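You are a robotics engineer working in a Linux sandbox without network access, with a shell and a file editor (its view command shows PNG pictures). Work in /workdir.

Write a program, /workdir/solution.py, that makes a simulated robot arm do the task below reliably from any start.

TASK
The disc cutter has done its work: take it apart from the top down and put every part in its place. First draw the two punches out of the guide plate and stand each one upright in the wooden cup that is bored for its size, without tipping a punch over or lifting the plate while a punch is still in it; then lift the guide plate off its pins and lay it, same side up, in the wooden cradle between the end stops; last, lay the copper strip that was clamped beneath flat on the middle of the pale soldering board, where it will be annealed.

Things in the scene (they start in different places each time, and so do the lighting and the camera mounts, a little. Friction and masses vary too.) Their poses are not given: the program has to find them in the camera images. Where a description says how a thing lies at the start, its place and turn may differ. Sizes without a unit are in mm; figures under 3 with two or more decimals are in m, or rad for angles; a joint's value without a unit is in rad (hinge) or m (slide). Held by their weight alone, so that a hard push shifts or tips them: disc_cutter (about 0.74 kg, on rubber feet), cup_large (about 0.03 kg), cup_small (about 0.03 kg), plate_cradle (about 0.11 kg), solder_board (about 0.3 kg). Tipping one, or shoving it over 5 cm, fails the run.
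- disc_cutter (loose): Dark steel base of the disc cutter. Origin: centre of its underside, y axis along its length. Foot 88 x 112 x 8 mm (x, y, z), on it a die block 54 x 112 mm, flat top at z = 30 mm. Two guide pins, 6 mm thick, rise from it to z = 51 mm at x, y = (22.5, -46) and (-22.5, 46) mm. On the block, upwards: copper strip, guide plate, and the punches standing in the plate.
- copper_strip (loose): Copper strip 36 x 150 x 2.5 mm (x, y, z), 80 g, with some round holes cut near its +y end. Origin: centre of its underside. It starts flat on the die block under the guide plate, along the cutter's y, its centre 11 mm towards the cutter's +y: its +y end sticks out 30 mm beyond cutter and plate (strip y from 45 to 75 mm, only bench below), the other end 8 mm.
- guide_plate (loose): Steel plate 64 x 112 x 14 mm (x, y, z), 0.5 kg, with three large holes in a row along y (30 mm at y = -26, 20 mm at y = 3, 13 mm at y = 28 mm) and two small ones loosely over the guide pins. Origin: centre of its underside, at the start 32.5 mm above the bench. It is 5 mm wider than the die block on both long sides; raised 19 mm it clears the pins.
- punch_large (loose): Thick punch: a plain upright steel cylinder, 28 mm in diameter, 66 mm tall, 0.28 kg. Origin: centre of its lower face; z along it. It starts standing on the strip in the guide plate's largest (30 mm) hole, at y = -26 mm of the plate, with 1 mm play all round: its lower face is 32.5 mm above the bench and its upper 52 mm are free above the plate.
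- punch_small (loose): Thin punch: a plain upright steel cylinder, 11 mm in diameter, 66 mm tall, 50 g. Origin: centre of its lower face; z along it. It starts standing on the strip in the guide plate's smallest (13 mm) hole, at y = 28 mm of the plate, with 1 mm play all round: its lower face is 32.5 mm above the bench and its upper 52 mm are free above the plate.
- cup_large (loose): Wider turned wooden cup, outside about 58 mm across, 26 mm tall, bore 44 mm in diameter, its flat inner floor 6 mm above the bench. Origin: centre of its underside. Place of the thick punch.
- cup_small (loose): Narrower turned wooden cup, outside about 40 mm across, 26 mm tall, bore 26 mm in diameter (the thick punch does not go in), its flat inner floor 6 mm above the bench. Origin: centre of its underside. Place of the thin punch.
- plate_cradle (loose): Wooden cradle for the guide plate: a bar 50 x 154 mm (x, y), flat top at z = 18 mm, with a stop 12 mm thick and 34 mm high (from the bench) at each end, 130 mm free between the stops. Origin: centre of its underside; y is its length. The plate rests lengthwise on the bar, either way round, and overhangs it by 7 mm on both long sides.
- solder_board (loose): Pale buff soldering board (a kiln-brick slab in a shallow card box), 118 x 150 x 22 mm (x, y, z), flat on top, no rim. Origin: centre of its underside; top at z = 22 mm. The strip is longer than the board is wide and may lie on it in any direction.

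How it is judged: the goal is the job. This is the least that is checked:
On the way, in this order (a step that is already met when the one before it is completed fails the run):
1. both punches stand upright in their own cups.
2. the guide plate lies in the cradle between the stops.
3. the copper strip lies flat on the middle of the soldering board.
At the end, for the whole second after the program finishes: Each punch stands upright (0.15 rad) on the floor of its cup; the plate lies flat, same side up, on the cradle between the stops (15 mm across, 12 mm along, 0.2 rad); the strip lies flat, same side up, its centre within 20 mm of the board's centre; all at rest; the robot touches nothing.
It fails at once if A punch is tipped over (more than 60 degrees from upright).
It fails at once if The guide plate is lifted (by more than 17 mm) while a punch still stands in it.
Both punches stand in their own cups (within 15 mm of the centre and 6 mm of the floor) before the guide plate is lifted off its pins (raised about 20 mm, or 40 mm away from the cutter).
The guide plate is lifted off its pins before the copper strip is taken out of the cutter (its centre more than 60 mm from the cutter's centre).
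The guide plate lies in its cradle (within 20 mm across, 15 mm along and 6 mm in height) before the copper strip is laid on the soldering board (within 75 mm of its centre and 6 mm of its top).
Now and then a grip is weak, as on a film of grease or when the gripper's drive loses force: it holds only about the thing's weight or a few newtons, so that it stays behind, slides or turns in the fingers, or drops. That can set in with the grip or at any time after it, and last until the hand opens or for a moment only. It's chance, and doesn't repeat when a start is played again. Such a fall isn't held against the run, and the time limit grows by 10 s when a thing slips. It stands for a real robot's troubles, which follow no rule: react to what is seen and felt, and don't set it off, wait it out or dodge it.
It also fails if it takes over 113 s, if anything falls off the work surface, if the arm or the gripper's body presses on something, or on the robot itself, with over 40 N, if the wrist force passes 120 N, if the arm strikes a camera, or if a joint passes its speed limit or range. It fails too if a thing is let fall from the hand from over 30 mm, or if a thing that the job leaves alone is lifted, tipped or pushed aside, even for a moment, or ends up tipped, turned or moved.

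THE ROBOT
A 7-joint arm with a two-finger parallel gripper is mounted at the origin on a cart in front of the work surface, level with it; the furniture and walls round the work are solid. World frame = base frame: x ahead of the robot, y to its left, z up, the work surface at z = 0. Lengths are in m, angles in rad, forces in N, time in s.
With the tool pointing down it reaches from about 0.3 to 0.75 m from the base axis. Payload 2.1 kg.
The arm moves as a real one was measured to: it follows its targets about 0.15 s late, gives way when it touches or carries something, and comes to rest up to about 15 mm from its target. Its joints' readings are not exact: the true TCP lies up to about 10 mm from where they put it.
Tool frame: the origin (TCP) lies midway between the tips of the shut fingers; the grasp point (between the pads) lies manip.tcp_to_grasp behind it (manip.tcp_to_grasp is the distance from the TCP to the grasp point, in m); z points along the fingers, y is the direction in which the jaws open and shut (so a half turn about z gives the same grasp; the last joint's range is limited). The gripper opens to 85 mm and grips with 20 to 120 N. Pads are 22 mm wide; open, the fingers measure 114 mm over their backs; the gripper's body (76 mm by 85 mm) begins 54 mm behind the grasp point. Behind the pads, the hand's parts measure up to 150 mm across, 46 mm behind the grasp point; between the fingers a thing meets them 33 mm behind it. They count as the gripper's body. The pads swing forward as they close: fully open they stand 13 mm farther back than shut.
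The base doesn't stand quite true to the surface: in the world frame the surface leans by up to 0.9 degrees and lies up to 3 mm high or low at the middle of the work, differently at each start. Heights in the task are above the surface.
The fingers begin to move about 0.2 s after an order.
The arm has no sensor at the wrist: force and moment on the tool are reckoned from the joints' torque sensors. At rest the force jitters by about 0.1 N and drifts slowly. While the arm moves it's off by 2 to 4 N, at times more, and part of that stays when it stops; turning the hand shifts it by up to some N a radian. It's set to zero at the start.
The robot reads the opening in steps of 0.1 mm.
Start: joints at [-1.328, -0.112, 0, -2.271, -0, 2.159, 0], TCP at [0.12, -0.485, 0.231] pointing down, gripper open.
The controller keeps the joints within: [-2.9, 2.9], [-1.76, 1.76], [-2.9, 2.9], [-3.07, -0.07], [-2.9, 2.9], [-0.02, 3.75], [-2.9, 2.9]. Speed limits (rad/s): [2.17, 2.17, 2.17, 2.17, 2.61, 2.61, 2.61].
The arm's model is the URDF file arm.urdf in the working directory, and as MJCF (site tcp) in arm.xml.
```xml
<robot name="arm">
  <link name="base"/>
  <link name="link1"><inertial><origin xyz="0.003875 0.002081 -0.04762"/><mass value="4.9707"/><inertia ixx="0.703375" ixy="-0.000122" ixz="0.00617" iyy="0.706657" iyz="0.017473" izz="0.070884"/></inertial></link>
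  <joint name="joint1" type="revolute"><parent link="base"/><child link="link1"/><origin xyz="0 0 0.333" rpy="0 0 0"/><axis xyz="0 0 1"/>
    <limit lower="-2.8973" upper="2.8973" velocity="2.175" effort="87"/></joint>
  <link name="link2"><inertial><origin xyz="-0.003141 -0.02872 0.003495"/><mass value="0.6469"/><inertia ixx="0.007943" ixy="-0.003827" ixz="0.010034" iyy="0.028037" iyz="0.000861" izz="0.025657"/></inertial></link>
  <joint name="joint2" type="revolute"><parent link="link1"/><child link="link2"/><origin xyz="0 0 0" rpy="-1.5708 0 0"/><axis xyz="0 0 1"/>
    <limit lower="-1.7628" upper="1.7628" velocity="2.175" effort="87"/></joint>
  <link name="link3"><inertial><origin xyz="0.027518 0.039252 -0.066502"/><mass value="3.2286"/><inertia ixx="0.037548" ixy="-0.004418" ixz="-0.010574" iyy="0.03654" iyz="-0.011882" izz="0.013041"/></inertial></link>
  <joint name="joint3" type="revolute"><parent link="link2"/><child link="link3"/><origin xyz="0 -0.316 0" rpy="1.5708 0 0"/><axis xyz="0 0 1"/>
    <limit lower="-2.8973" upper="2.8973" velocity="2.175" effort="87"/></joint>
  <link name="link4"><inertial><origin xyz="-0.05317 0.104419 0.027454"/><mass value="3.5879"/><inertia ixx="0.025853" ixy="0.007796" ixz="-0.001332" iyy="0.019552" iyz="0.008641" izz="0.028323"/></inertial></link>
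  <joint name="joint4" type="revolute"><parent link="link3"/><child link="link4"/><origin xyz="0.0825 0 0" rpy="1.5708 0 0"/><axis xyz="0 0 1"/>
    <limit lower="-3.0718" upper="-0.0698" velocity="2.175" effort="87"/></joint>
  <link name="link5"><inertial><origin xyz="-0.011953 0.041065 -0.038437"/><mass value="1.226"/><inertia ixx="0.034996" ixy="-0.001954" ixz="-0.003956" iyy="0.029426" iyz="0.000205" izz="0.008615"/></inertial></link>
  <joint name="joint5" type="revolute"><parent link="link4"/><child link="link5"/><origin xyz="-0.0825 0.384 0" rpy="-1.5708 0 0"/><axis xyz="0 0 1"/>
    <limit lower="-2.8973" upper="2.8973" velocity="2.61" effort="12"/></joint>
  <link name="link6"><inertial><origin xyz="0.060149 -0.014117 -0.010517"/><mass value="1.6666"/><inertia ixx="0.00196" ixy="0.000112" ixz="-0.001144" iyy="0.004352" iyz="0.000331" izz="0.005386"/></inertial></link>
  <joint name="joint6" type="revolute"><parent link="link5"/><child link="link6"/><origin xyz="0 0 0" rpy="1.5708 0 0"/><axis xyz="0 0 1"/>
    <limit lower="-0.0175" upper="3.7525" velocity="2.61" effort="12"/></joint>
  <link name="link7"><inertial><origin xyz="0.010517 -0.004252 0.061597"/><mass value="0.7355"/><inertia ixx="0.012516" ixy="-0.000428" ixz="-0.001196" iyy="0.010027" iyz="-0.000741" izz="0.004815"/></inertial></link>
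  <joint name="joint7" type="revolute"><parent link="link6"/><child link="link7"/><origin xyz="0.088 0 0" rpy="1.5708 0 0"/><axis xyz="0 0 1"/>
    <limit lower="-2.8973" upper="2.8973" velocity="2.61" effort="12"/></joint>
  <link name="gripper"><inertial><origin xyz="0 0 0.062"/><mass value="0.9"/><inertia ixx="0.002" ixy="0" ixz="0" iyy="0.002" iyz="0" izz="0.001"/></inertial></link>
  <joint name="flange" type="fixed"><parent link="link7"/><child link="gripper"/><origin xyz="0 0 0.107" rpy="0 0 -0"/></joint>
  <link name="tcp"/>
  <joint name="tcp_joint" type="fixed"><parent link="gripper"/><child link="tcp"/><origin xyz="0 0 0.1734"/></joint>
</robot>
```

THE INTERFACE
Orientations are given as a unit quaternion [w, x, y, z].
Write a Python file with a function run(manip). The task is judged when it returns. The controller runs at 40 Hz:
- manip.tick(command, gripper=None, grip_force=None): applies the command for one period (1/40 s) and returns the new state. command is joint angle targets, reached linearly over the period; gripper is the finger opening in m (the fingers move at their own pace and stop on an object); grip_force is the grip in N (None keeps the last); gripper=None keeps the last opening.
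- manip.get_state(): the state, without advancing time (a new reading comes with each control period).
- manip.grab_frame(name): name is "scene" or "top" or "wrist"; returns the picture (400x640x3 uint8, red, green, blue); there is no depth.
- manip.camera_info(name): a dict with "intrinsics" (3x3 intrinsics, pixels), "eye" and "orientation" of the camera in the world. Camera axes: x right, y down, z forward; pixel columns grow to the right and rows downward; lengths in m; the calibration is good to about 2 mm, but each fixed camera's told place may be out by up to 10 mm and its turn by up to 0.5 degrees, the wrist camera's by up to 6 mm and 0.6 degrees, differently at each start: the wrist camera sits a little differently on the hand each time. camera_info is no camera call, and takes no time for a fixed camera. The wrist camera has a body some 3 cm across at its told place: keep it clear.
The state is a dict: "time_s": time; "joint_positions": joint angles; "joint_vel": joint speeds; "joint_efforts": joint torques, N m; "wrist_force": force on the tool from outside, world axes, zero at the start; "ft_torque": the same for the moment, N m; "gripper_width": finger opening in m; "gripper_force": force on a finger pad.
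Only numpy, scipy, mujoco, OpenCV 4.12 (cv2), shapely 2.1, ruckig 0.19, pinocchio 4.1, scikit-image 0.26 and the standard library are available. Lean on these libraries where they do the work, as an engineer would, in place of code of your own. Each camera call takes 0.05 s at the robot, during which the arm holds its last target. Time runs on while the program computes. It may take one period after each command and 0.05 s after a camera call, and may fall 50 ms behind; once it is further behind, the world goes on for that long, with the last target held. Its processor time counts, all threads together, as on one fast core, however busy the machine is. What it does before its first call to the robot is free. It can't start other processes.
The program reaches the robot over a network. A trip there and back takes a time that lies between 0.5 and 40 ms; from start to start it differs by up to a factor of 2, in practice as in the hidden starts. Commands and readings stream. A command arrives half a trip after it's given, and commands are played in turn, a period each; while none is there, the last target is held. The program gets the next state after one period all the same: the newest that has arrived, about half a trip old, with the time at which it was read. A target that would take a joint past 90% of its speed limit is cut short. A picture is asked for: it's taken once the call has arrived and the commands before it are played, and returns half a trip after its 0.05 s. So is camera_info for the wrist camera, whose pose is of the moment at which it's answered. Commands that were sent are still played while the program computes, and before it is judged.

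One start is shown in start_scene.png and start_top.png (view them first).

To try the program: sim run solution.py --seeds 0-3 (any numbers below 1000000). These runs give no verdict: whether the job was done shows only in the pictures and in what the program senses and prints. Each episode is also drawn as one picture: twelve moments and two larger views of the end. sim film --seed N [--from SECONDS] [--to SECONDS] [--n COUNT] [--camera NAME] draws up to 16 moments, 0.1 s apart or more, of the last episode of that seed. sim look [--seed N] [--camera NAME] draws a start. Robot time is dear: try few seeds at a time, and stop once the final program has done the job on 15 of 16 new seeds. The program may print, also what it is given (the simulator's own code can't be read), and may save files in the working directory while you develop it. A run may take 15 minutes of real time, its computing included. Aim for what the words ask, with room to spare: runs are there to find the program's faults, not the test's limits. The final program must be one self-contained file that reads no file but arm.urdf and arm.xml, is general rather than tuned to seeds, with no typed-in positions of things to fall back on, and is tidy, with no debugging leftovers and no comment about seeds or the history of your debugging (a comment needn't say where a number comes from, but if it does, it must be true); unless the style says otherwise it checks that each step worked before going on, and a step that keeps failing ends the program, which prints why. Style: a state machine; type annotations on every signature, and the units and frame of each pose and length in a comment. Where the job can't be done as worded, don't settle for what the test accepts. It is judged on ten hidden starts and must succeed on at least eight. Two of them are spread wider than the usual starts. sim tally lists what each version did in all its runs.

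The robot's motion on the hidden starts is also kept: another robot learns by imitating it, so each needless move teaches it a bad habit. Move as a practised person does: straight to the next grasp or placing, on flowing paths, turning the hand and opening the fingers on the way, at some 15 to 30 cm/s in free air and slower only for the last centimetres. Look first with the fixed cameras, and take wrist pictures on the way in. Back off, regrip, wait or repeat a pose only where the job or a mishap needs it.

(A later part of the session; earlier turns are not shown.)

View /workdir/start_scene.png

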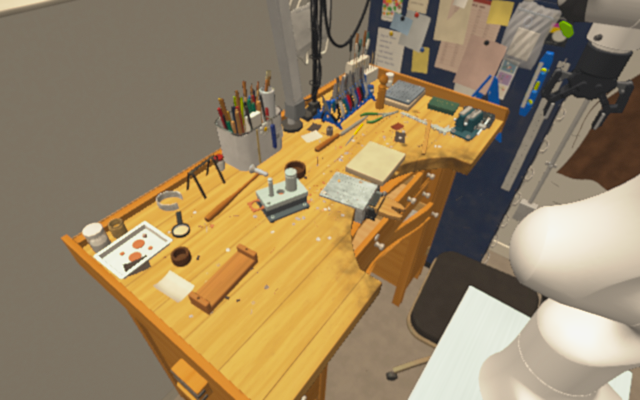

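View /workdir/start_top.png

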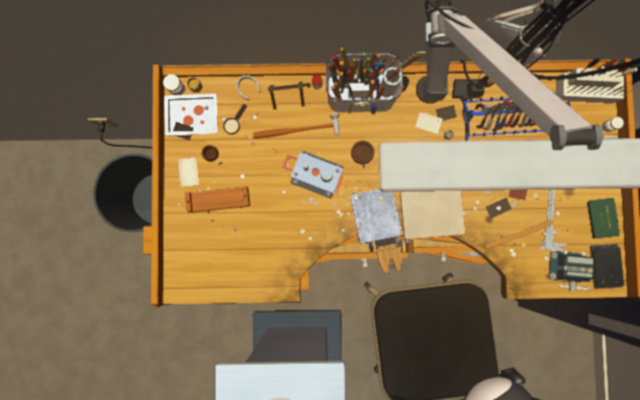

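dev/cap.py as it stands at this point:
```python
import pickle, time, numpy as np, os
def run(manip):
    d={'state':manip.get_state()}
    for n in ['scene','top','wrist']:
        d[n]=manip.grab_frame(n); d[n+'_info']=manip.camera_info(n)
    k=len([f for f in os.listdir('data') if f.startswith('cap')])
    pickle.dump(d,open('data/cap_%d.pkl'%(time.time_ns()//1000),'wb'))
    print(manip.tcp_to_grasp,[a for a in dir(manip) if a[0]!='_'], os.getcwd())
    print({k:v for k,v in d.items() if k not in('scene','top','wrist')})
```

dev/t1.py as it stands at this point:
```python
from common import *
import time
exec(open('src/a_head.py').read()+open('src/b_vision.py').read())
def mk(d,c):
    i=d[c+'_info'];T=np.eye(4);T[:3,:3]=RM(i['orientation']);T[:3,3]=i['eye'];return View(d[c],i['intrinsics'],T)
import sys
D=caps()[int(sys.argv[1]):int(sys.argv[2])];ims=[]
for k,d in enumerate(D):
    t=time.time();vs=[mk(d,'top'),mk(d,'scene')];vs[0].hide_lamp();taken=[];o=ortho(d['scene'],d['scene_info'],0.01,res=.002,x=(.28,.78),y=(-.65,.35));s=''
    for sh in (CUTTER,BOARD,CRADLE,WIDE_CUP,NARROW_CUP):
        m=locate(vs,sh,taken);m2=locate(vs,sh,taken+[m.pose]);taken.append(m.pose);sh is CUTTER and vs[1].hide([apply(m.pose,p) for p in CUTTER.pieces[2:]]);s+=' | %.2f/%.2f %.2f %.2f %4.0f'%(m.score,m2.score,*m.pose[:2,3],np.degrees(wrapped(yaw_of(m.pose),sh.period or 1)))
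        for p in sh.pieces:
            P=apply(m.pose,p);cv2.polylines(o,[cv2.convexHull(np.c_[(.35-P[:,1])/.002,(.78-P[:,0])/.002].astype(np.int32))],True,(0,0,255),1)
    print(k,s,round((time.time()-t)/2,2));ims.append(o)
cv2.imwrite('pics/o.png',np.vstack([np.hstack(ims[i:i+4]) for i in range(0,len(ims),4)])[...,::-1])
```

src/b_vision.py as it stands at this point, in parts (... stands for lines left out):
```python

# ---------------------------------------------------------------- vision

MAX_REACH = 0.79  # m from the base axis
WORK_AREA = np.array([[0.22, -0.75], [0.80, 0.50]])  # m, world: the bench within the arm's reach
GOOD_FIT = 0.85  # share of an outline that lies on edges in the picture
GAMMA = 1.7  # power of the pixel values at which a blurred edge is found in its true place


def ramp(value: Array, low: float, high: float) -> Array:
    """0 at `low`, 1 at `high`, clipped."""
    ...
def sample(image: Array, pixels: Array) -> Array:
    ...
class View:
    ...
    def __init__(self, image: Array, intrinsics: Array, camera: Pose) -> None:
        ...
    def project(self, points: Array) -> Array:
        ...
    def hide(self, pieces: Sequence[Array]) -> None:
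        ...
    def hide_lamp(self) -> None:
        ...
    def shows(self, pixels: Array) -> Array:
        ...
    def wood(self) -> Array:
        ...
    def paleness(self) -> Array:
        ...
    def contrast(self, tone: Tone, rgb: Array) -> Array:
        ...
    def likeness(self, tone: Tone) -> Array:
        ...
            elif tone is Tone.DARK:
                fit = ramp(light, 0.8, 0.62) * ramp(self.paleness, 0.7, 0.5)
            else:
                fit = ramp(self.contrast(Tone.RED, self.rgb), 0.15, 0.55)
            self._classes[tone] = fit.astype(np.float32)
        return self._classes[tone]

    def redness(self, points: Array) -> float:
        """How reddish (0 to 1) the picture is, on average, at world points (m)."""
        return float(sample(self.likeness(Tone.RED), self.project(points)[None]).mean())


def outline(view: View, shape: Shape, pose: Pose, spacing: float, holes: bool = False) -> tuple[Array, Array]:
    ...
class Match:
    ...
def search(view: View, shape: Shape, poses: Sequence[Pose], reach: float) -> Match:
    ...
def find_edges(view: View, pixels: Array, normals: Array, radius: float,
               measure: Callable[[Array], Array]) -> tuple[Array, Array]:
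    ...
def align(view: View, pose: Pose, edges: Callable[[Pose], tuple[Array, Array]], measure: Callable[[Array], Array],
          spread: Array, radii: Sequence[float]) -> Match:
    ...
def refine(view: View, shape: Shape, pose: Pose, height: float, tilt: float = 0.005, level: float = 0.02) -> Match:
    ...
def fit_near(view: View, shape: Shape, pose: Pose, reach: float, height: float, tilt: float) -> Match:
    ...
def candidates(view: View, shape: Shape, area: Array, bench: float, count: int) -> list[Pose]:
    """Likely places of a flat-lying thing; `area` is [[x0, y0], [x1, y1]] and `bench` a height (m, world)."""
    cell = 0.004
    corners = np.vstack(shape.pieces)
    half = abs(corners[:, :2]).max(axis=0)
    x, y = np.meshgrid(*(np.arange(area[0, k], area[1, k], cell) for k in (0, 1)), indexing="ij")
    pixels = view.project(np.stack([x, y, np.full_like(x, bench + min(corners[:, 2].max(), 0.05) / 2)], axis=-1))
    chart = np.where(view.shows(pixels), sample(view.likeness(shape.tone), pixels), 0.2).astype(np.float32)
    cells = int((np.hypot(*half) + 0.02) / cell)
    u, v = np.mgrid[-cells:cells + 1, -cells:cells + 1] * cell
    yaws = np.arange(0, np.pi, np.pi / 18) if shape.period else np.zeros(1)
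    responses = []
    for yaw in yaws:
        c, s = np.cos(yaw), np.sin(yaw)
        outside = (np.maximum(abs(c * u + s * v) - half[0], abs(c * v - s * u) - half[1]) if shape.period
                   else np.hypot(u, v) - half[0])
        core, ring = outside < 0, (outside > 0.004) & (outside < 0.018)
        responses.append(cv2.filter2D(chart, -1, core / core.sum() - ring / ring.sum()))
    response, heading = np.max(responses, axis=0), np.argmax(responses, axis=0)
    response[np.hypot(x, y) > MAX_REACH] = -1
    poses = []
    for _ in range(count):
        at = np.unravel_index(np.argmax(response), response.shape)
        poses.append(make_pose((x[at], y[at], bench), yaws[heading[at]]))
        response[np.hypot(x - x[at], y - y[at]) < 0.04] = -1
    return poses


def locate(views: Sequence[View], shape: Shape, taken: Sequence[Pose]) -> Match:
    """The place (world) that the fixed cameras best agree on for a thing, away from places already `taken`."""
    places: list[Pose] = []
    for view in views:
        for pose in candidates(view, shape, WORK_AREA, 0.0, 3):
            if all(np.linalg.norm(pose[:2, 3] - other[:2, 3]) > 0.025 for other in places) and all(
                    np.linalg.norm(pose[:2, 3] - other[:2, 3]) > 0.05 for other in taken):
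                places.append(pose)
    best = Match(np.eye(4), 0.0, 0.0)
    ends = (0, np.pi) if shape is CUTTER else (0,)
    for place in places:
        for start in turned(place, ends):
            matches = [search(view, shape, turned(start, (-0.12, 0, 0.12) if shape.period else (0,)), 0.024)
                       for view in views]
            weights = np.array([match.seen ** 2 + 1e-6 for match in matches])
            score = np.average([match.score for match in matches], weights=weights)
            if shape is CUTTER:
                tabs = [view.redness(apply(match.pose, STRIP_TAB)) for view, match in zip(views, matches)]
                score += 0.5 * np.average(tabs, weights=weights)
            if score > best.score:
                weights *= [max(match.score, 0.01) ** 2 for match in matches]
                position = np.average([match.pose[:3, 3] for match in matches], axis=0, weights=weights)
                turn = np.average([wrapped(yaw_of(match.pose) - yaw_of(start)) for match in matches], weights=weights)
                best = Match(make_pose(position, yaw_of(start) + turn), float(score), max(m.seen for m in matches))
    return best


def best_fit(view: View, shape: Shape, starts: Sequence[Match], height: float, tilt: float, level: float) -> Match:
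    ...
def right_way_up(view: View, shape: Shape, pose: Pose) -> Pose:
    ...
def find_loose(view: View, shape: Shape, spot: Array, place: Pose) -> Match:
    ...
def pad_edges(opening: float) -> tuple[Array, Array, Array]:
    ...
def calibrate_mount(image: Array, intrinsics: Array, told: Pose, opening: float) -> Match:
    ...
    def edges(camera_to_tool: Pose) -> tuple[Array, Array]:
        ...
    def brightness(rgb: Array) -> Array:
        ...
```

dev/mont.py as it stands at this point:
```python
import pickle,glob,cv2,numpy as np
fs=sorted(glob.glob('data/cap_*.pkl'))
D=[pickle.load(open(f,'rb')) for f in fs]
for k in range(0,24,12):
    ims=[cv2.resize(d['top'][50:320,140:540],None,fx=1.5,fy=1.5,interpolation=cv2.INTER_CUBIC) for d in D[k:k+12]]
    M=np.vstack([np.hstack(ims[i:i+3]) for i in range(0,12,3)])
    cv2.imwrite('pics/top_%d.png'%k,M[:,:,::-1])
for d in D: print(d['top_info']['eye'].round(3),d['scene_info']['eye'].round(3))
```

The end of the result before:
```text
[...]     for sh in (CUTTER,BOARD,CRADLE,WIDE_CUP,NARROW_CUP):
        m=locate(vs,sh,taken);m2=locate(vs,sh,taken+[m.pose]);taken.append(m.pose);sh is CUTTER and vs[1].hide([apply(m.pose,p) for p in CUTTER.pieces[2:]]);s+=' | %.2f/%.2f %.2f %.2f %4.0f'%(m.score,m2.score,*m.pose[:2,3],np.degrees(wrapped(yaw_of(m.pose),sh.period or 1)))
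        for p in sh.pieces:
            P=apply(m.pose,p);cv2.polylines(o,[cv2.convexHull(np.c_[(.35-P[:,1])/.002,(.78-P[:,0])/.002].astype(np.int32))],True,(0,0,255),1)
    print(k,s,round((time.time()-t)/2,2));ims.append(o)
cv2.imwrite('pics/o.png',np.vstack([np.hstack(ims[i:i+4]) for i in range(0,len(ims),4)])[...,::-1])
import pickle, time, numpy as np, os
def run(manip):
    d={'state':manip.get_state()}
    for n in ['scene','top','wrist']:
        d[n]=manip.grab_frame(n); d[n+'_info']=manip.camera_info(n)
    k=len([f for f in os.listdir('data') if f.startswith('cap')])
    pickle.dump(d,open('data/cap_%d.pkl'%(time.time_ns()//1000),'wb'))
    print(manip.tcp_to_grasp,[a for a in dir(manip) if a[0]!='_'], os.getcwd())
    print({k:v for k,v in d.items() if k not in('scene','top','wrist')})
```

```bash
cd /workdir && sim run dev/cap.py --seeds 215 >/dev/null 2>&1; cat dev/common.py; cat > dev/t8.py <<'E'
from common import *
import sys
exec(open('src/a_head.py').read()+open('src/b_vision.py').read())
def mk(d,c):
    i=d[c+'_info'];T=np.eye(4);T[:3,:3]=RM(i['orientation']);T[:3,3]=i['eye'];return View(d[c],i['intrinsics'],T)
d=caps()[int(sys.argv[1])]
vs=[mk(d,'top'),mk(d,'scene')];vs[0].hide_lamp();rows=[]
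for v,c in zip(vs,('top','scene')):
    o=d[c].copy()
    for p in candidates(v,CRADLE,WORK_AREA,0,3):
        ms=[search(w,CRADLE,turned(p,(-.12,0,.12)),.024) for w in vs];print(c,p[:2,3],[(round(m.score,2),round(m.seen,2)) for m in ms])
        for a in v.project(outline(v,CRADLE,p,2)[0]): cv2.circle(o,tuple(a.round().astype(int)),0,(0,255,0))
    rows.append(np.hstack([o,np.dstack([(v.likeness(Tone.RED)*255).astype(np.uint8)]*3)]))
cv2.imwrite('pics/o.png',cv2.resize(np.vstack(rows),None,fx=1.5,fy=1.5)[...,::-1])
E
python dev/t8.py -1; python dev/t1.py 0 48 | awk '{print}' > /tmp/s48.txt; cat /tmp/s48.txt; python dev/t8.py -1 >/dev/null
```

View /workdir/pics/o.png

```text
import pickle,glob,cv2,numpy as np
from scipy.spatial.transform import Rotation as Rot
def caps(): return [pickle.load(open(f,'rb')) for f in sorted(glob.glob('/workdir/data/cap_*.pkl'))]
def RM(q): return Rot.from_quat([q[1],q[2],q[3],q[0]]).as_matrix()
def proj(info,P):
    c=(P-info['eye'])@RM(info['orientation']); K=info['intrinsics']
    return np.stack([K[0,0]*c[...,0]/c[...,2]+K[0,2],K[1,1]*c[...,1]/c[...,2]+K[1,2]],-1)
def ortho(im,info,z,res=0.001,x=(0.2,0.8),y=(-0.55,0.45)):
    X,Y=np.meshgrid(np.arange(x[1],x[0],-res),np.arange(y[1],y[0],-res),indexing='ij')
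    uv=proj(info,np.stack([X,Y,X*0+z],-1)).astype(np.float32)
    return cv2.remap(im,uv[...,0],uv[...,1],cv2.INTER_CUBIC)
top [0.496 0.31 ] [(0.5, 1.0), (0.52, 0.75)]
top [0.456 0.31 ] [(0.45, 1.0), (0.52, 0.72)]
top [0.416 0.31 ] [(0.5, 1.0), (0.45, 0.46)]
scene [0.564 0.314] [(0.34, 1.0), (0.43, 1.0)]
scene [0.524 0.314] [(0.49, 1.0), (0.44, 0.84)]
scene [0.484 0.318] [(0.5, 1.0), (0.57, 0.65)]
0  | 1.30/0.45 0.61 0.02   20 | 0.90/0.44 0.53 -0.40   10 | 0.95/0.49 0.43 0.14   20 | 0.99/0.33 0.63 -0.16    0 | 0.94/0.25 0.64 0.25    0 0.62
1  | 1.23/0.69 0.62 -0.09  -20 | 0.87/0.30 0.46 0.11   10 | 0.85/0.50 0.57 -0.42    7 | 0.98/0.40 0.62 0.15    0 | 0.96/0.40 0.63 -0.24    0 0.6
2  | 1.23/0.45 0.58 -0.06    7 | 0.90/0.44 0.53 -0.39   13 | 0.92/0.52 0.52 0.17   10 | 0.96/0.31 0.65 -0.25    0 | 0.90/0.42 0.64 0.23    0 0.61
3  | 1.22/0.43 0.58 -0.01  -20 | 0.86/0.37 0.52 -0.38   10 | 0.82/0.49 0.47 0.09  -13 | 0.93/0.33 0.63 0.19    0 | 0.99/0.46 0.67 -0.19    0 0.66
4  | 1.20/0.49 0.60 -0.01  -20 | 0.87/0.37 0.52 -0.39    3 | 0.95/0.46 0.44 0.17  -10 | 0.99/0.38 0.67 -0.24    0 | 0.98/0.34 0.61 0.15    0 0.61
5  | 1.32/0.66 0.63 -0.02  -10 | 0.94/0.00 0.49 0.15    0 | 0.96/0.46 0.53 -0.39  -20 | 1.00/0.32 0.64 -0.28    0 | 0.99/0.41 0.64 0.17    0 0.81
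6  | 1.24/0.70 0.51 -0.03   -7 | 0.79/0.44 0.51 -0.39   14 | 0.90/0.44 0.45 0.17    0 | 0.99/0.30 0.65 -0.15    0 | 1.00/0.29 0.66 0.09    0 0.87
7  | 1.24/0.45 0.58 -0.02  -10 | 0.85/0.44 0.51 -0.41   10 | 0.90/0.45 0.42 0.09   13 | 0.98/0.33 0.62 -0.15    0 | 0.99/0.41 0.66 0.18    0 0.8
8  | 1.23/0.48 0.61 0.05   13 | 0.92/0.43 0.53 -0.42   -3 | 0.92/0.50 0.43 0.10    0 | 0.95/0.34 0.63 0.20    0 | 1.00/0.58 0.62 -0.19    0 0.59
9  | 1.09/0.69 0.53 -0.04   13 | 0.96/0.38 0.45 0.16   10 | 0.88/0.45 0.53 -0.40  -20 | 0.98/0.30 0.64 -0.17    0 | 0.97/0.37 0.63 0.11    0 0.68
10  | 1.13/0.64 0.56 -0.07  -13 | 0.85/0.46 0.45 0.18    4 | 0.75/0.53 0.51 -0.39    7 | 0.96/0.45 0.59 0.13    0 | 0.96/0.34 0.65 -0.24    0 0.72
11  | 1.22/0.55 0.53 -0.09  -20 | 0.86/0.39 0.41 0.06   17 | 0.80/0.49 0.55 -0.43  -17 | 0.99/0.30 0.64 -0.22    0 | 1.00/0.52 0.54 0.10    0 0.64
12  | 1.19/0.65 0.61 0.02  -17 | 0.94/0.43 0.50 0.13  -10 | 0.64/0.44 0.57 -0.39  -10 | 0.88/0.44 0.66 0.22    0 | 1.00/0.41 0.62 -0.21    0 0.62
13  | 1.36/0.43 0.58 -0.01  -10 | 0.93/0.45 0.50 -0.40    0 | 0.88/0.49 0.39 0.18  -13 | 0.97/0.35 0.54 0.20    0 | 0.98/0.37 0.65 -0.27    0 0.63
14  | 1.09/0.45 0.62 -0.13   20 | 0.86/0.46 0.51 -0.38   10 | 0.91/0.53 0.40 0.13  -20 | 0.96/0.36 0.61 0.08    0 | 0.93/0.35 0.64 -0.26    0 0.7
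15  | 1.29/0.44 0.55 0.03  -20 | 0.87/0.38 0.51 -0.39  -10 | 0.90/0.46 0.42 0.07   10 | 0.96/0.35 0.64 0.18    0 | 0.98/0.41 0.64 -0.20    0 0.67
16  | 1.33/0.44 0.62 -0.08   -7 | 0.89/0.41 0.53 -0.40   10 | 0.79/0.46 0.41 0.08    3 | 0.98/0.35 0.66 -0.25    0 | 0.96/0.35 0.55 0.06    0 0.66
17  | 1.28/0.64 0.55 -0.07   -7 | 0.96/0.43 0.53 0.11  -10 | 0.81/0.51 0.52 -0.41   13 | 1.00/0.37 0.67 0.16    0 | 0.95/0.43 0.61 -0.19    0 0.69
18  | 1.27/0.43 0.48 0.00  -20 | 0.84/0.29 0.52 -0.38   10 | 0.83/0.44 0.57 0.17    3 | 0.98/0.34 0.63 -0.22    0 | 0.97/0.41 0.67 0.16    0 0.64
19  | 1.18/0.80 0.61 -0.02  -20 | 0.84/0.42 0.42 0.15   10 | 0.83/0.52 0.56 -0.39    0 | 0.97/0.36 0.53 0.23    0 | 0.97/0.60 0.53 -0.10    0 0.68
20  | 1.28/0.60 0.48 -0.02    0 | 0.94/0.43 0.53 0.16    3 | 0.82/0.51 0.53 -0.46  -17 | 1.00/0.34 0.67 0.15    0 | 1.00/0.54 0.64 -0.22    0 0.74
21  | 1.30/0.53 0.57 -0.00  -20 | 0.97/0.40 0.46 0.19    0 | 0.89/0.45 0.56 -0.45  -10 | 0.98/0.40 0.67 -0.23    0 | 0.99/0.49 0.66 0.16    0 0.68
22  | 1.06/0.62 0.62 0.02  -20 | 0.92/0.46 0.44 0.16   10 | 0.85/0.46 0.53 -0.48   10 | 0.95/0.41 0.65 0.19    0 | 0.98/0.48 0.55 -0.35    0 0.69
23  | 1.32/0.47 0.60 0.01    7 | 0.91/0.37 0.53 -0.40    7 | 0.85/0.44 0.46 0.16    0 | 0.94/0.32 0.60 0.16    0 | 0.98/0.42 0.63 -0.15    0 0.7
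24  | 1.15/0.44 0.62 -0.10   20 | 0.91/0.40 0.46 0.18    0 | 0.96/0.42 0.52 -0.44  -20 | 0.82/0.40 0.66 -0.20    0 | 1.00/0.36 0.57 0.05    0 0.63
25  | 1.32/0.46 0.55 -0.09  -20 | 0.96/0.40 0.54 -0.42    7 | 0.86/0.47 0.58 0.17  -17 | 0.98/0.32 0.67 -0.27    0 | 0.93/0.35 0.68 0.20    0 0.65
26  | 1.26/0.48 0.62 0.02    7 | 0.91/0.42 0.54 -0.40   10 | 0.82/0.43 0.44 0.18   17 | 0.99/0.32 0.60 -0.13    0 | 0.99/0.33 0.54 0.24    0 0.65
27  | 1.21/0.45 0.65 -0.11   -7 | 0.86/0.43 0.50 -0.41   -7 | 0.94/0.48 0.51 0.16    0 | 0.94/0.37 0.63 0.20    0 | 0.99/0.38 0.62 -0.32    0 0.86
28  | 1.20/0.48 0.61 -0.08  -20 | 0.88/0.43 0.51 -0.40  -10 | 0.83/0.51 0.60 0.15   17 | 0.95/0.29 0.66 -0.21    0 | 0.99/0.32 0.52 0.04    0 0.67
29  | 1.38/0.47 0.48 -0.02    0 | 0.97/0.30 0.47 0.15    0 | 0.90/0.46 0.56 -0.46    7 | 0.99/0.38 0.67 -0.20    0 | 0.99/0.33 0.58 0.15    0 0.59
30  | 1.34/0.48 0.53 -0.04    0 | 0.89/0.42 0.46 0.13   -3 | 0.89/0.49 0.55 -0.46  -17 | 0.97/0.38 0.67 0.18    0 | 0.98/0.53 0.68 -0.25    0 0.6
31  | 1.27/0.67 0.59 0.02   10 | 0.88/0.41 0.41 0.12  -13 | 0.90/0.44 0.55 -0.41    4 | 0.96/0.38 0.60 0.18    0 | 0.99/0.36 0.64 -0.21    0 0.64
32  | 1.22/0.48 0.54 -0.06    3 | 0.97/0.41 0.43 0.11    0 | 0.91/0.49 0.53 -0.47    0 | 0.98/0.40 0.65 -0.23    0 | 0.99/0.44 0.67 0.13    0 0.67
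33  | 1.35/0.45 0.53 -0.08   -7 | 0.82/0.41 0.51 -0.39   -7 | 0.82/0.49 0.50 0.14   10 | 0.99/0.35 0.61 0.06    0 | 0.98/0.36 0.68 -0.21    0 0.65
34  | 1.26/0.37 0.53 0.01    0 | 0.94/0.41 0.42 0.17   10 | 0.86/0.41 0.52 -0.39   20 | 0.97/0.38 0.61 0.17    0 | 1.00/0.51 0.61 -0.32    0 0.65
35  | 1.32/0.45 0.59 -0.04    7 | 0.95/0.45 0.51 -0.42  -10 | 0.94/0.51 0.42 0.15    0 | 0.99/0.38 0.59 0.17    0 | 0.99/0.33 0.68 -0.22    0 0.66
36  | 1.30/0.53 0.55 -0.06  -20 | 0.87/0.45 0.53 -0.41  -18 | 0.85/0.45 0.53 0.18    0 | 0.98/0.38 0.67 -0.26    0 | 0.83/0.38 0.67 0.17    0 0.59
37  | 1.41/0.48 0.61 -0.03   10 | 0.91/0.39 0.52 -0.42   -3 | 0.92/0.39 0.44 0.07   10 | 0.97/0.29 0.65 -0.25    0 | 0.85/0.31 0.62 0.23    0 0.66
38  | 1.30/0.62 0.63 -0.11   17 | 0.87/0.41 0.42 0.14    6 | 0.73/0.51 0.51 -0.41   13 | 0.94/0.40 0.66 0.22    0 | 0.97/0.35 0.60 -0.36    0 0.62
39  | 1.28/0.62 0.61 -0.09    7 | 0.92/0.29 0.40 0.18    7 | 0.89/0.43 0.53 -0.40   20 | 0.98/0.35 0.67 -0.22    0 | 0.99/0.44 0.57 0.12    0 0.63
40  | 1.35/0.42 0.42 0.05   20 | 0.85/0.36 0.51 -0.39    0 | 0.86/0.43 0.57 0.08  -10 | 0.99/0.37 0.66 -0.20    0 | 0.88/0.34 0.64 0.22    0 0.58
41  | 1.20/0.71 0.57 0.03   13 | 0.85/0.43 0.42 0.15  -13 | 0.74/0.50 0.50 -0.38   10 | 0.95/0.37 0.63 0.15    0 | 0.94/0.52 0.63 -0.25    0 0.6
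42  | 1.20/0.51 0.63 -0.02  -10 | 0.88/0.34 0.41 0.10   10 | 0.90/0.45 0.52 -0.48    7 | 0.94/0.35 0.57 0.22    0 | 0.99/0.39 0.65 -0.13    0 0.69
43  | 1.19/0.46 0.58 -0.05  -13 | 0.89/0.39 0.53 -0.40    5 | 0.83/0.44 0.44 0.05   17 | 1.00/0.40 0.57 0.14    0 | 0.99/0.41 0.65 -0.26    0 0.64
44  | 1.35/0.54 0.63 -0.10    7 | 0.87/0.25 0.44 0.12  -10 | 0.90/0.46 0.53 -0.44   -7 | 1.00/0.37 0.62 -0.36    0 | 0.98/0.40 0.61 0.14    0 0.63
45  | 1.09/0.68 0.48 -0.03  -10 | 0.83/0.39 0.55 0.16   -7 | 0.84/0.48 0.50 -0.39   10 | 0.98/0.30 0.65 -0.23    0 | 0.98/0.34 0.66 0.15    0 0.71
46  | 1.10/0.45 0.56 -0.02    3 | 0.91/0.42 0.52 -0.39  -17 | 0.91/0.47 0.47 0.16  -10 | 0.97/0.34 0.59 -0.14    0 | 0.96/0.45 0.60 0.13    0 0.66
47  | 1.14/0.45 0.64 -0.13  -17 | 0.93/0.42 0.52 -0.40   10 | 0.94/0.51 0.49 0.14    7 | 0.94/0.33 0.67 -0.26    0 | 1.00/0.53 0.67 0.18    0 0.63
```

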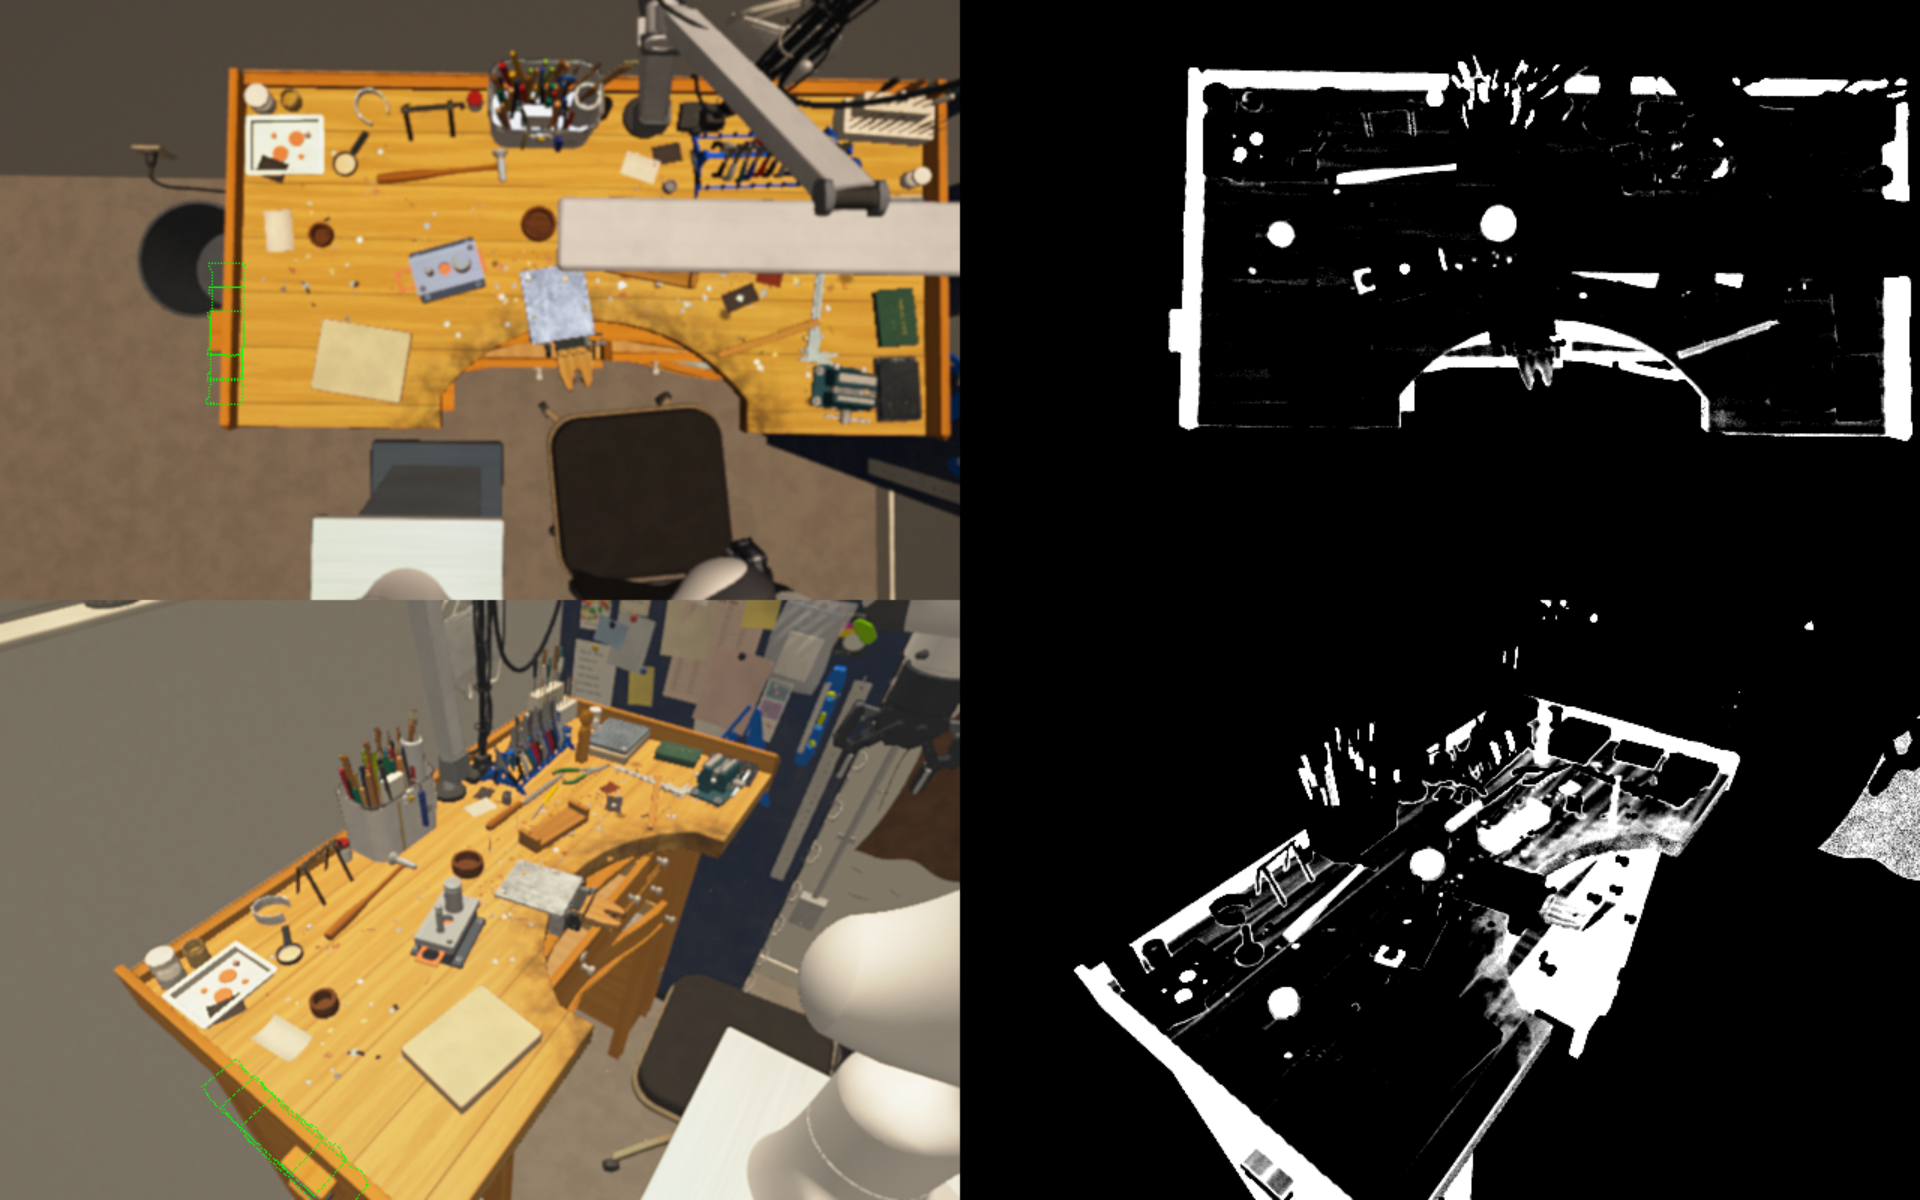

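```bash
cd /workdir && sed -i '/print(/d' dev/cap.py && sim run dev/cap.py --seeds 300-347 2>&1 | tail -1; cat > dev/t9.py <<'E'
from common import *
exec(open('src/a_head.py').read()+open('src/b_vision.py').read())
D=caps();print(len(D))
O=np.array([ortho(d['top'],d['top_info'],0.0,res=.001,x=(.2,.95),y=(-.8,.45)) for d in D]).astype(np.float32)
m=np.median(O,axis=0).astype(np.uint8).copy()
for y in np.arange(-.8,.45,.1): cv2.line(m,(int((.45-y)*1e3),0),(int((.45-y)*1e3),750),(0,0,255));cv2.putText(m,'%.1f'%y,(int((.45-y)*1e3),15),0,.5,(255,255,255))
for x in np.arange(.2,.95,.1): cv2.line(m,(0,int((.95-x)*1e3)),(1250,int((.95-x)*1e3)),(0,0,255));cv2.putText(m,'%.1f'%x,(0,int((.95-x)*1e3)),0,.5,(255,255,255))
cv2.imwrite('pics/o.png',m[...,::-1])
r=[]
for o in O:
    p=o[380:420,100:220].mean(0);q=p[:,1]/p[:,0];r.append(.35-1e-3*np.nonzero(q<q[-30:].mean()*.9)[0].max())
print(np.round(np.percentile(r,[0,10,50,90,100]),3))
E
python dev/t9.py
```

View /workdir/pics/o.png

```text
48 run
97
Traceback (most recent call last):
  File "/workdir/dev/t9.py", line 11, in <module>
    p=o[380:420,100:220].mean(0);q=p[:,1]/p[:,0];r.append(.35-1e-3*np.nonzero(q<q[-30:].mean()*.9)[0].max())
                                                                   ~~~~~~~~~~~~~~~~~~~~~~~~~~~~~~~~~~~~~~^^
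ValueError: zero-size array to reduction operation maximum which has no identity
```

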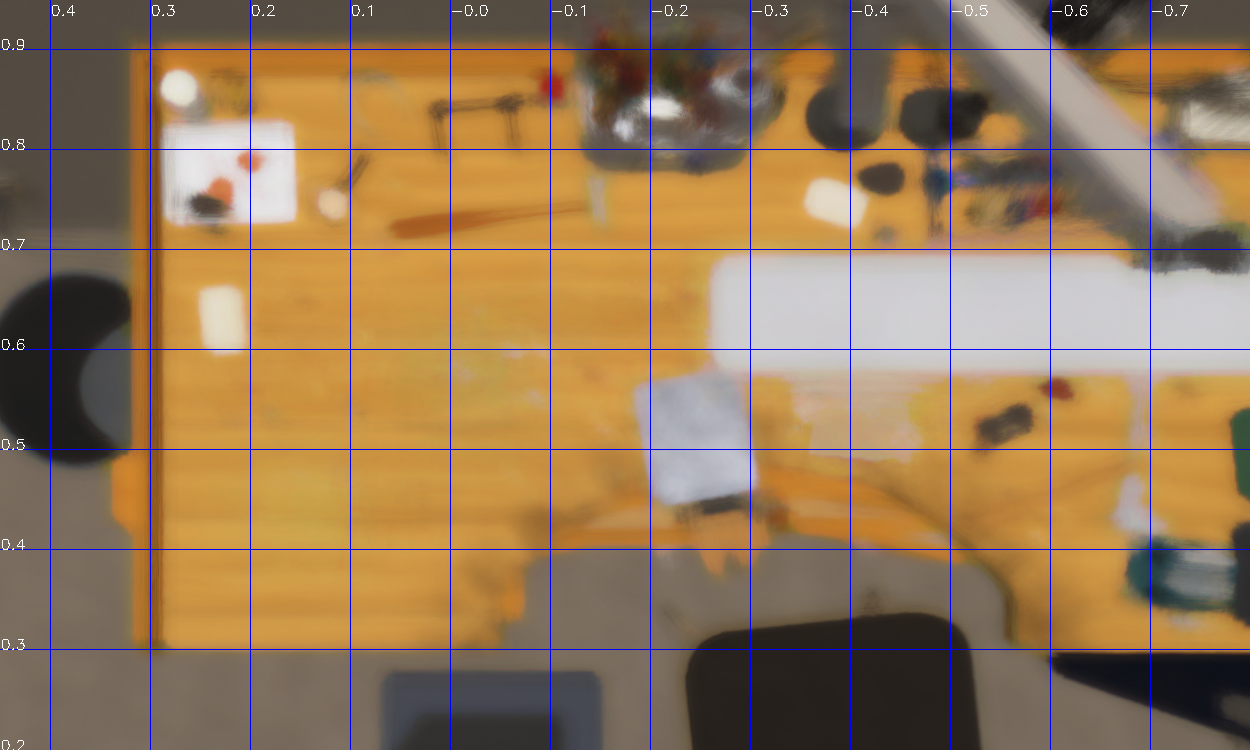

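```bash
cd /workdir && python - <<'E'
def sub(f,pairs):
    s=open(f).read()
    for a,b in pairs:
        assert s.count(a)==1,(f,a)
        s=s.replace(a,b)
    open(f,'w').write(s)
sub('src/b_vision.py',[
("WORK_AREA = np.array([[0.22, -0.75], [0.80, 0.50]])  # m, world: the bench within the arm's reach","WORK_AREA = np.array([[0.29, -0.75], [0.80, 0.29]])  # m, world: the bench top inside its rim, within the arm's reach"),
("core / core.sum() - ring / ring.sum()))","core / core.sum() - ring / ring.sum(),\n                                      borderType=cv2.BORDER_CONSTANT))"),
("WORK_AREA, 0.0, 3)","WORK_AREA, 0.0, 5)"),
('''    def redness(''','''    def woodiness(self, points: Array) -> float:
        """The share of world points (m), of those that show, at which the picture has the bench's hue."""
        pixels = self.project(points)
        r, g, b = (sample(self.rgb, pixels[None])[0] / self.wood).T
        shown = self.shows(pixels)
        return float((np.sum(shown & (g > 0.92 * r) & (b < 1.3 * r) & (r > 0.5)) + 1) / (shown.sum() + 1))

    def redness('''),
('''            if shape is CUTTER:
                tabs''','''            woody = [view.woodiness(apply(match.pose, surroundings)) for view, match in zip(views, matches)]
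            score *= 0.5 + 0.5 * ramp(max(woody), 0.2, 0.65)
            if shape is CUTTER:
                tabs'''),
('''    ends = (0, np.pi) if shape is CUTTER else (0,)
''','''    ends = (0, np.pi) if shape is CUTTER else (0,)
    ring = shapely.get_coordinates(footprint(np.vstack(shape.pieces)).buffer(0.025, 1).exterior.segmentize(0.008))
    surroundings = np.c_[ring, np.zeros(len(ring))]  # m, the thing's frame: bench should show there
'''),
])
E
cat > dev/t10.py <<'E'
from common import *
import time,sys
from multiprocessing import Pool
exec(open('src/a_head.py').read()+open('src/b_vision.py').read())
def mk(d,c):
    i=d[c+'_info'];T=np.eye(4);T[:3,:3]=RM(i['orientation']);T[:3,3]=i['eye'];return View(d[c],i['intrinsics'],T)
S=(CUTTER,BOARD,CRADLE,WIDE_CUP,NARROW_CUP)
def survey(d,hide=None,second=False):
    vs=[mk(d,'top'),mk(d,'scene')];vs[0].hide_lamp();taken=[];R=[];t=0
    if hide is not None: vs[0].hide(hide)
    for sh in S:
        t-=time.process_time();m=locate(vs,sh,taken);t+=time.process_time();m2=locate(vs,sh,taken+[m.pose]) if second else m;taken.append(m.pose);R.append((m,m2))
        if sh is CUTTER: vs[1].hide([apply(m.pose,p) for p in CUTTER.pieces[2:]])
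    return R,t
D=caps()
def one(k):
    d=D[k];R,t=survey(d,second=True);H=[]
    for i,sh in enumerate(S):
        P=R[i][0].pose
        if P[1,3]<-.18:
            for off in (0,.03):
                Q,_=survey(d,[box((P[0,3]-.09+off*2.5,P[0,3]+.09),(-.9,P[1,3]+.1),(0,))]);m=Q[i][0]
                H.append((k,sh.name,off,m.score,np.linalg.norm((m.pose-P)[:2,3]),abs(wrapped(yaw_of(m.pose)-yaw_of(P),sh.period)) if sh.period else 0))
    o=ortho(d['scene'],d['scene_info'],0.01,res=.003,x=(.28,.78),y=(-.65,.35))
    for sh,(m,_) in zip(S,R):
        for p in sh.pieces:
            P=apply(m.pose,p);cv2.polylines(o,[cv2.convexHull(np.c_[(.35-P[:,1])/.003,(.78-P[:,0])/.003].astype(np.int32))],True,(0,0,255),1)
    cv2.putText(o,str(k),(2,14),0,.5,(255,255,255))
    return [(m.score,m2.score) for m,m2 in R],t,H,o
if __name__=='__main__':
    out=Pool(8).map(one,range(len(D)))
    A=np.array([o[0] for o in out]);print('time',np.mean([o[1] for o in out]))
    for i,sh in enumerate(S):
        g=A[:,i,0]-A[:,i,1];print(sh.name,'best min %.2f'%A[:,i,0].min(),'second max %.2f'%A[:,i,1].max(),[(int(k),A[k,i].round(2).tolist()) for k in np.argsort(g)[:3]])
    H=[h for o in out for h in o[2]]
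    for sh in S:
        h=[x for x in H if x[1]==sh.name]
        if h: print(sh.name,len(h),'score',np.percentile([x[3] for x in h],[0,10,50]).round(2),'err',np.percentile([x[4] for x in h],[50,90,100]).round(3),'yaw',np.percentile([x[5] for x in h],[50,90,100]).round(2))
    for x in H:
        if x[4]>.024 or x[3]<.4 or x[5]>.15: print(x[:3],np.round(x[3:],3))
    ims=[o[3] for o in out[48:]]+[out[0][3]*0]*6
    cv2.imwrite('pics/o.png',np.vstack([np.hstack(ims[i:i+6]) for i in range(0,54,6)])[...,::-1])
E
nproc; time python dev/t10.py
```

View /workdir/pics/o.png

```text
4
time 0.9086706107422687
disc cutter best min 1.01 second max 0.80 [(62, [1.01, 0.75]), (95, [1.03, 0.72]), (14, [1.03, 0.73])]
soldering board best min 0.62 second max 0.46 [(18, [0.73, 0.38]), (47, [0.68, 0.33]), (3, [0.72, 0.33])]
cradle best min 0.65 second max 0.53 [(12, [0.65, 0.47]), (48, [0.65, 0.43]), (41, [0.73, 0.47])]
wide cup best min 0.85 second max 0.46 [(24, [0.85, 0.36]), (10, [0.96, 0.44]), (54, [0.96, 0.43])]
narrow cup best min 0.81 second max 0.61 [(14, [0.93, 0.56]), (47, [1.0, 0.61]), (19, [0.98, 0.6])]
soldering board 98 score [0.33 0.57 0.77] err [0.003 0.009 0.022] yaw [0.   0.07 1.57]
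cradle 96 score [0.57 0.63 0.87] err [0.005 0.011 0.022] yaw [0.   0.05 0.07]
wide cup 68 score [0.33 0.91 0.98] err [0.003 0.009 0.366] yaw [0. 0. 0.]
narrow cup 70 score [0.79 0.89 0.98] err [0.003 0.012 0.015] yaw [0. 0. 0.]
(36, 'soldering board', 0) [0.327 0.017 1.535]
(36, 'soldering board', 0.03) [0.357 0.008 1.535]
(37, 'soldering board', 0) [0.437 0.014 0.349]
(60, 'wide cup', 0) [0.331 0.366 0.   ]
(75, 'soldering board', 0) [0.337 0.019 1.571]
(75, 'soldering board', 0.03) [0.456 0.022 1.571]
(85, 'soldering board', 0) [0.351 0.004 0.229]
(85, 'soldering board', 0.03) [0.371 0.004 0.229]

real	1m57.726s
user	7m41.502s
sys	0m2.976s
```

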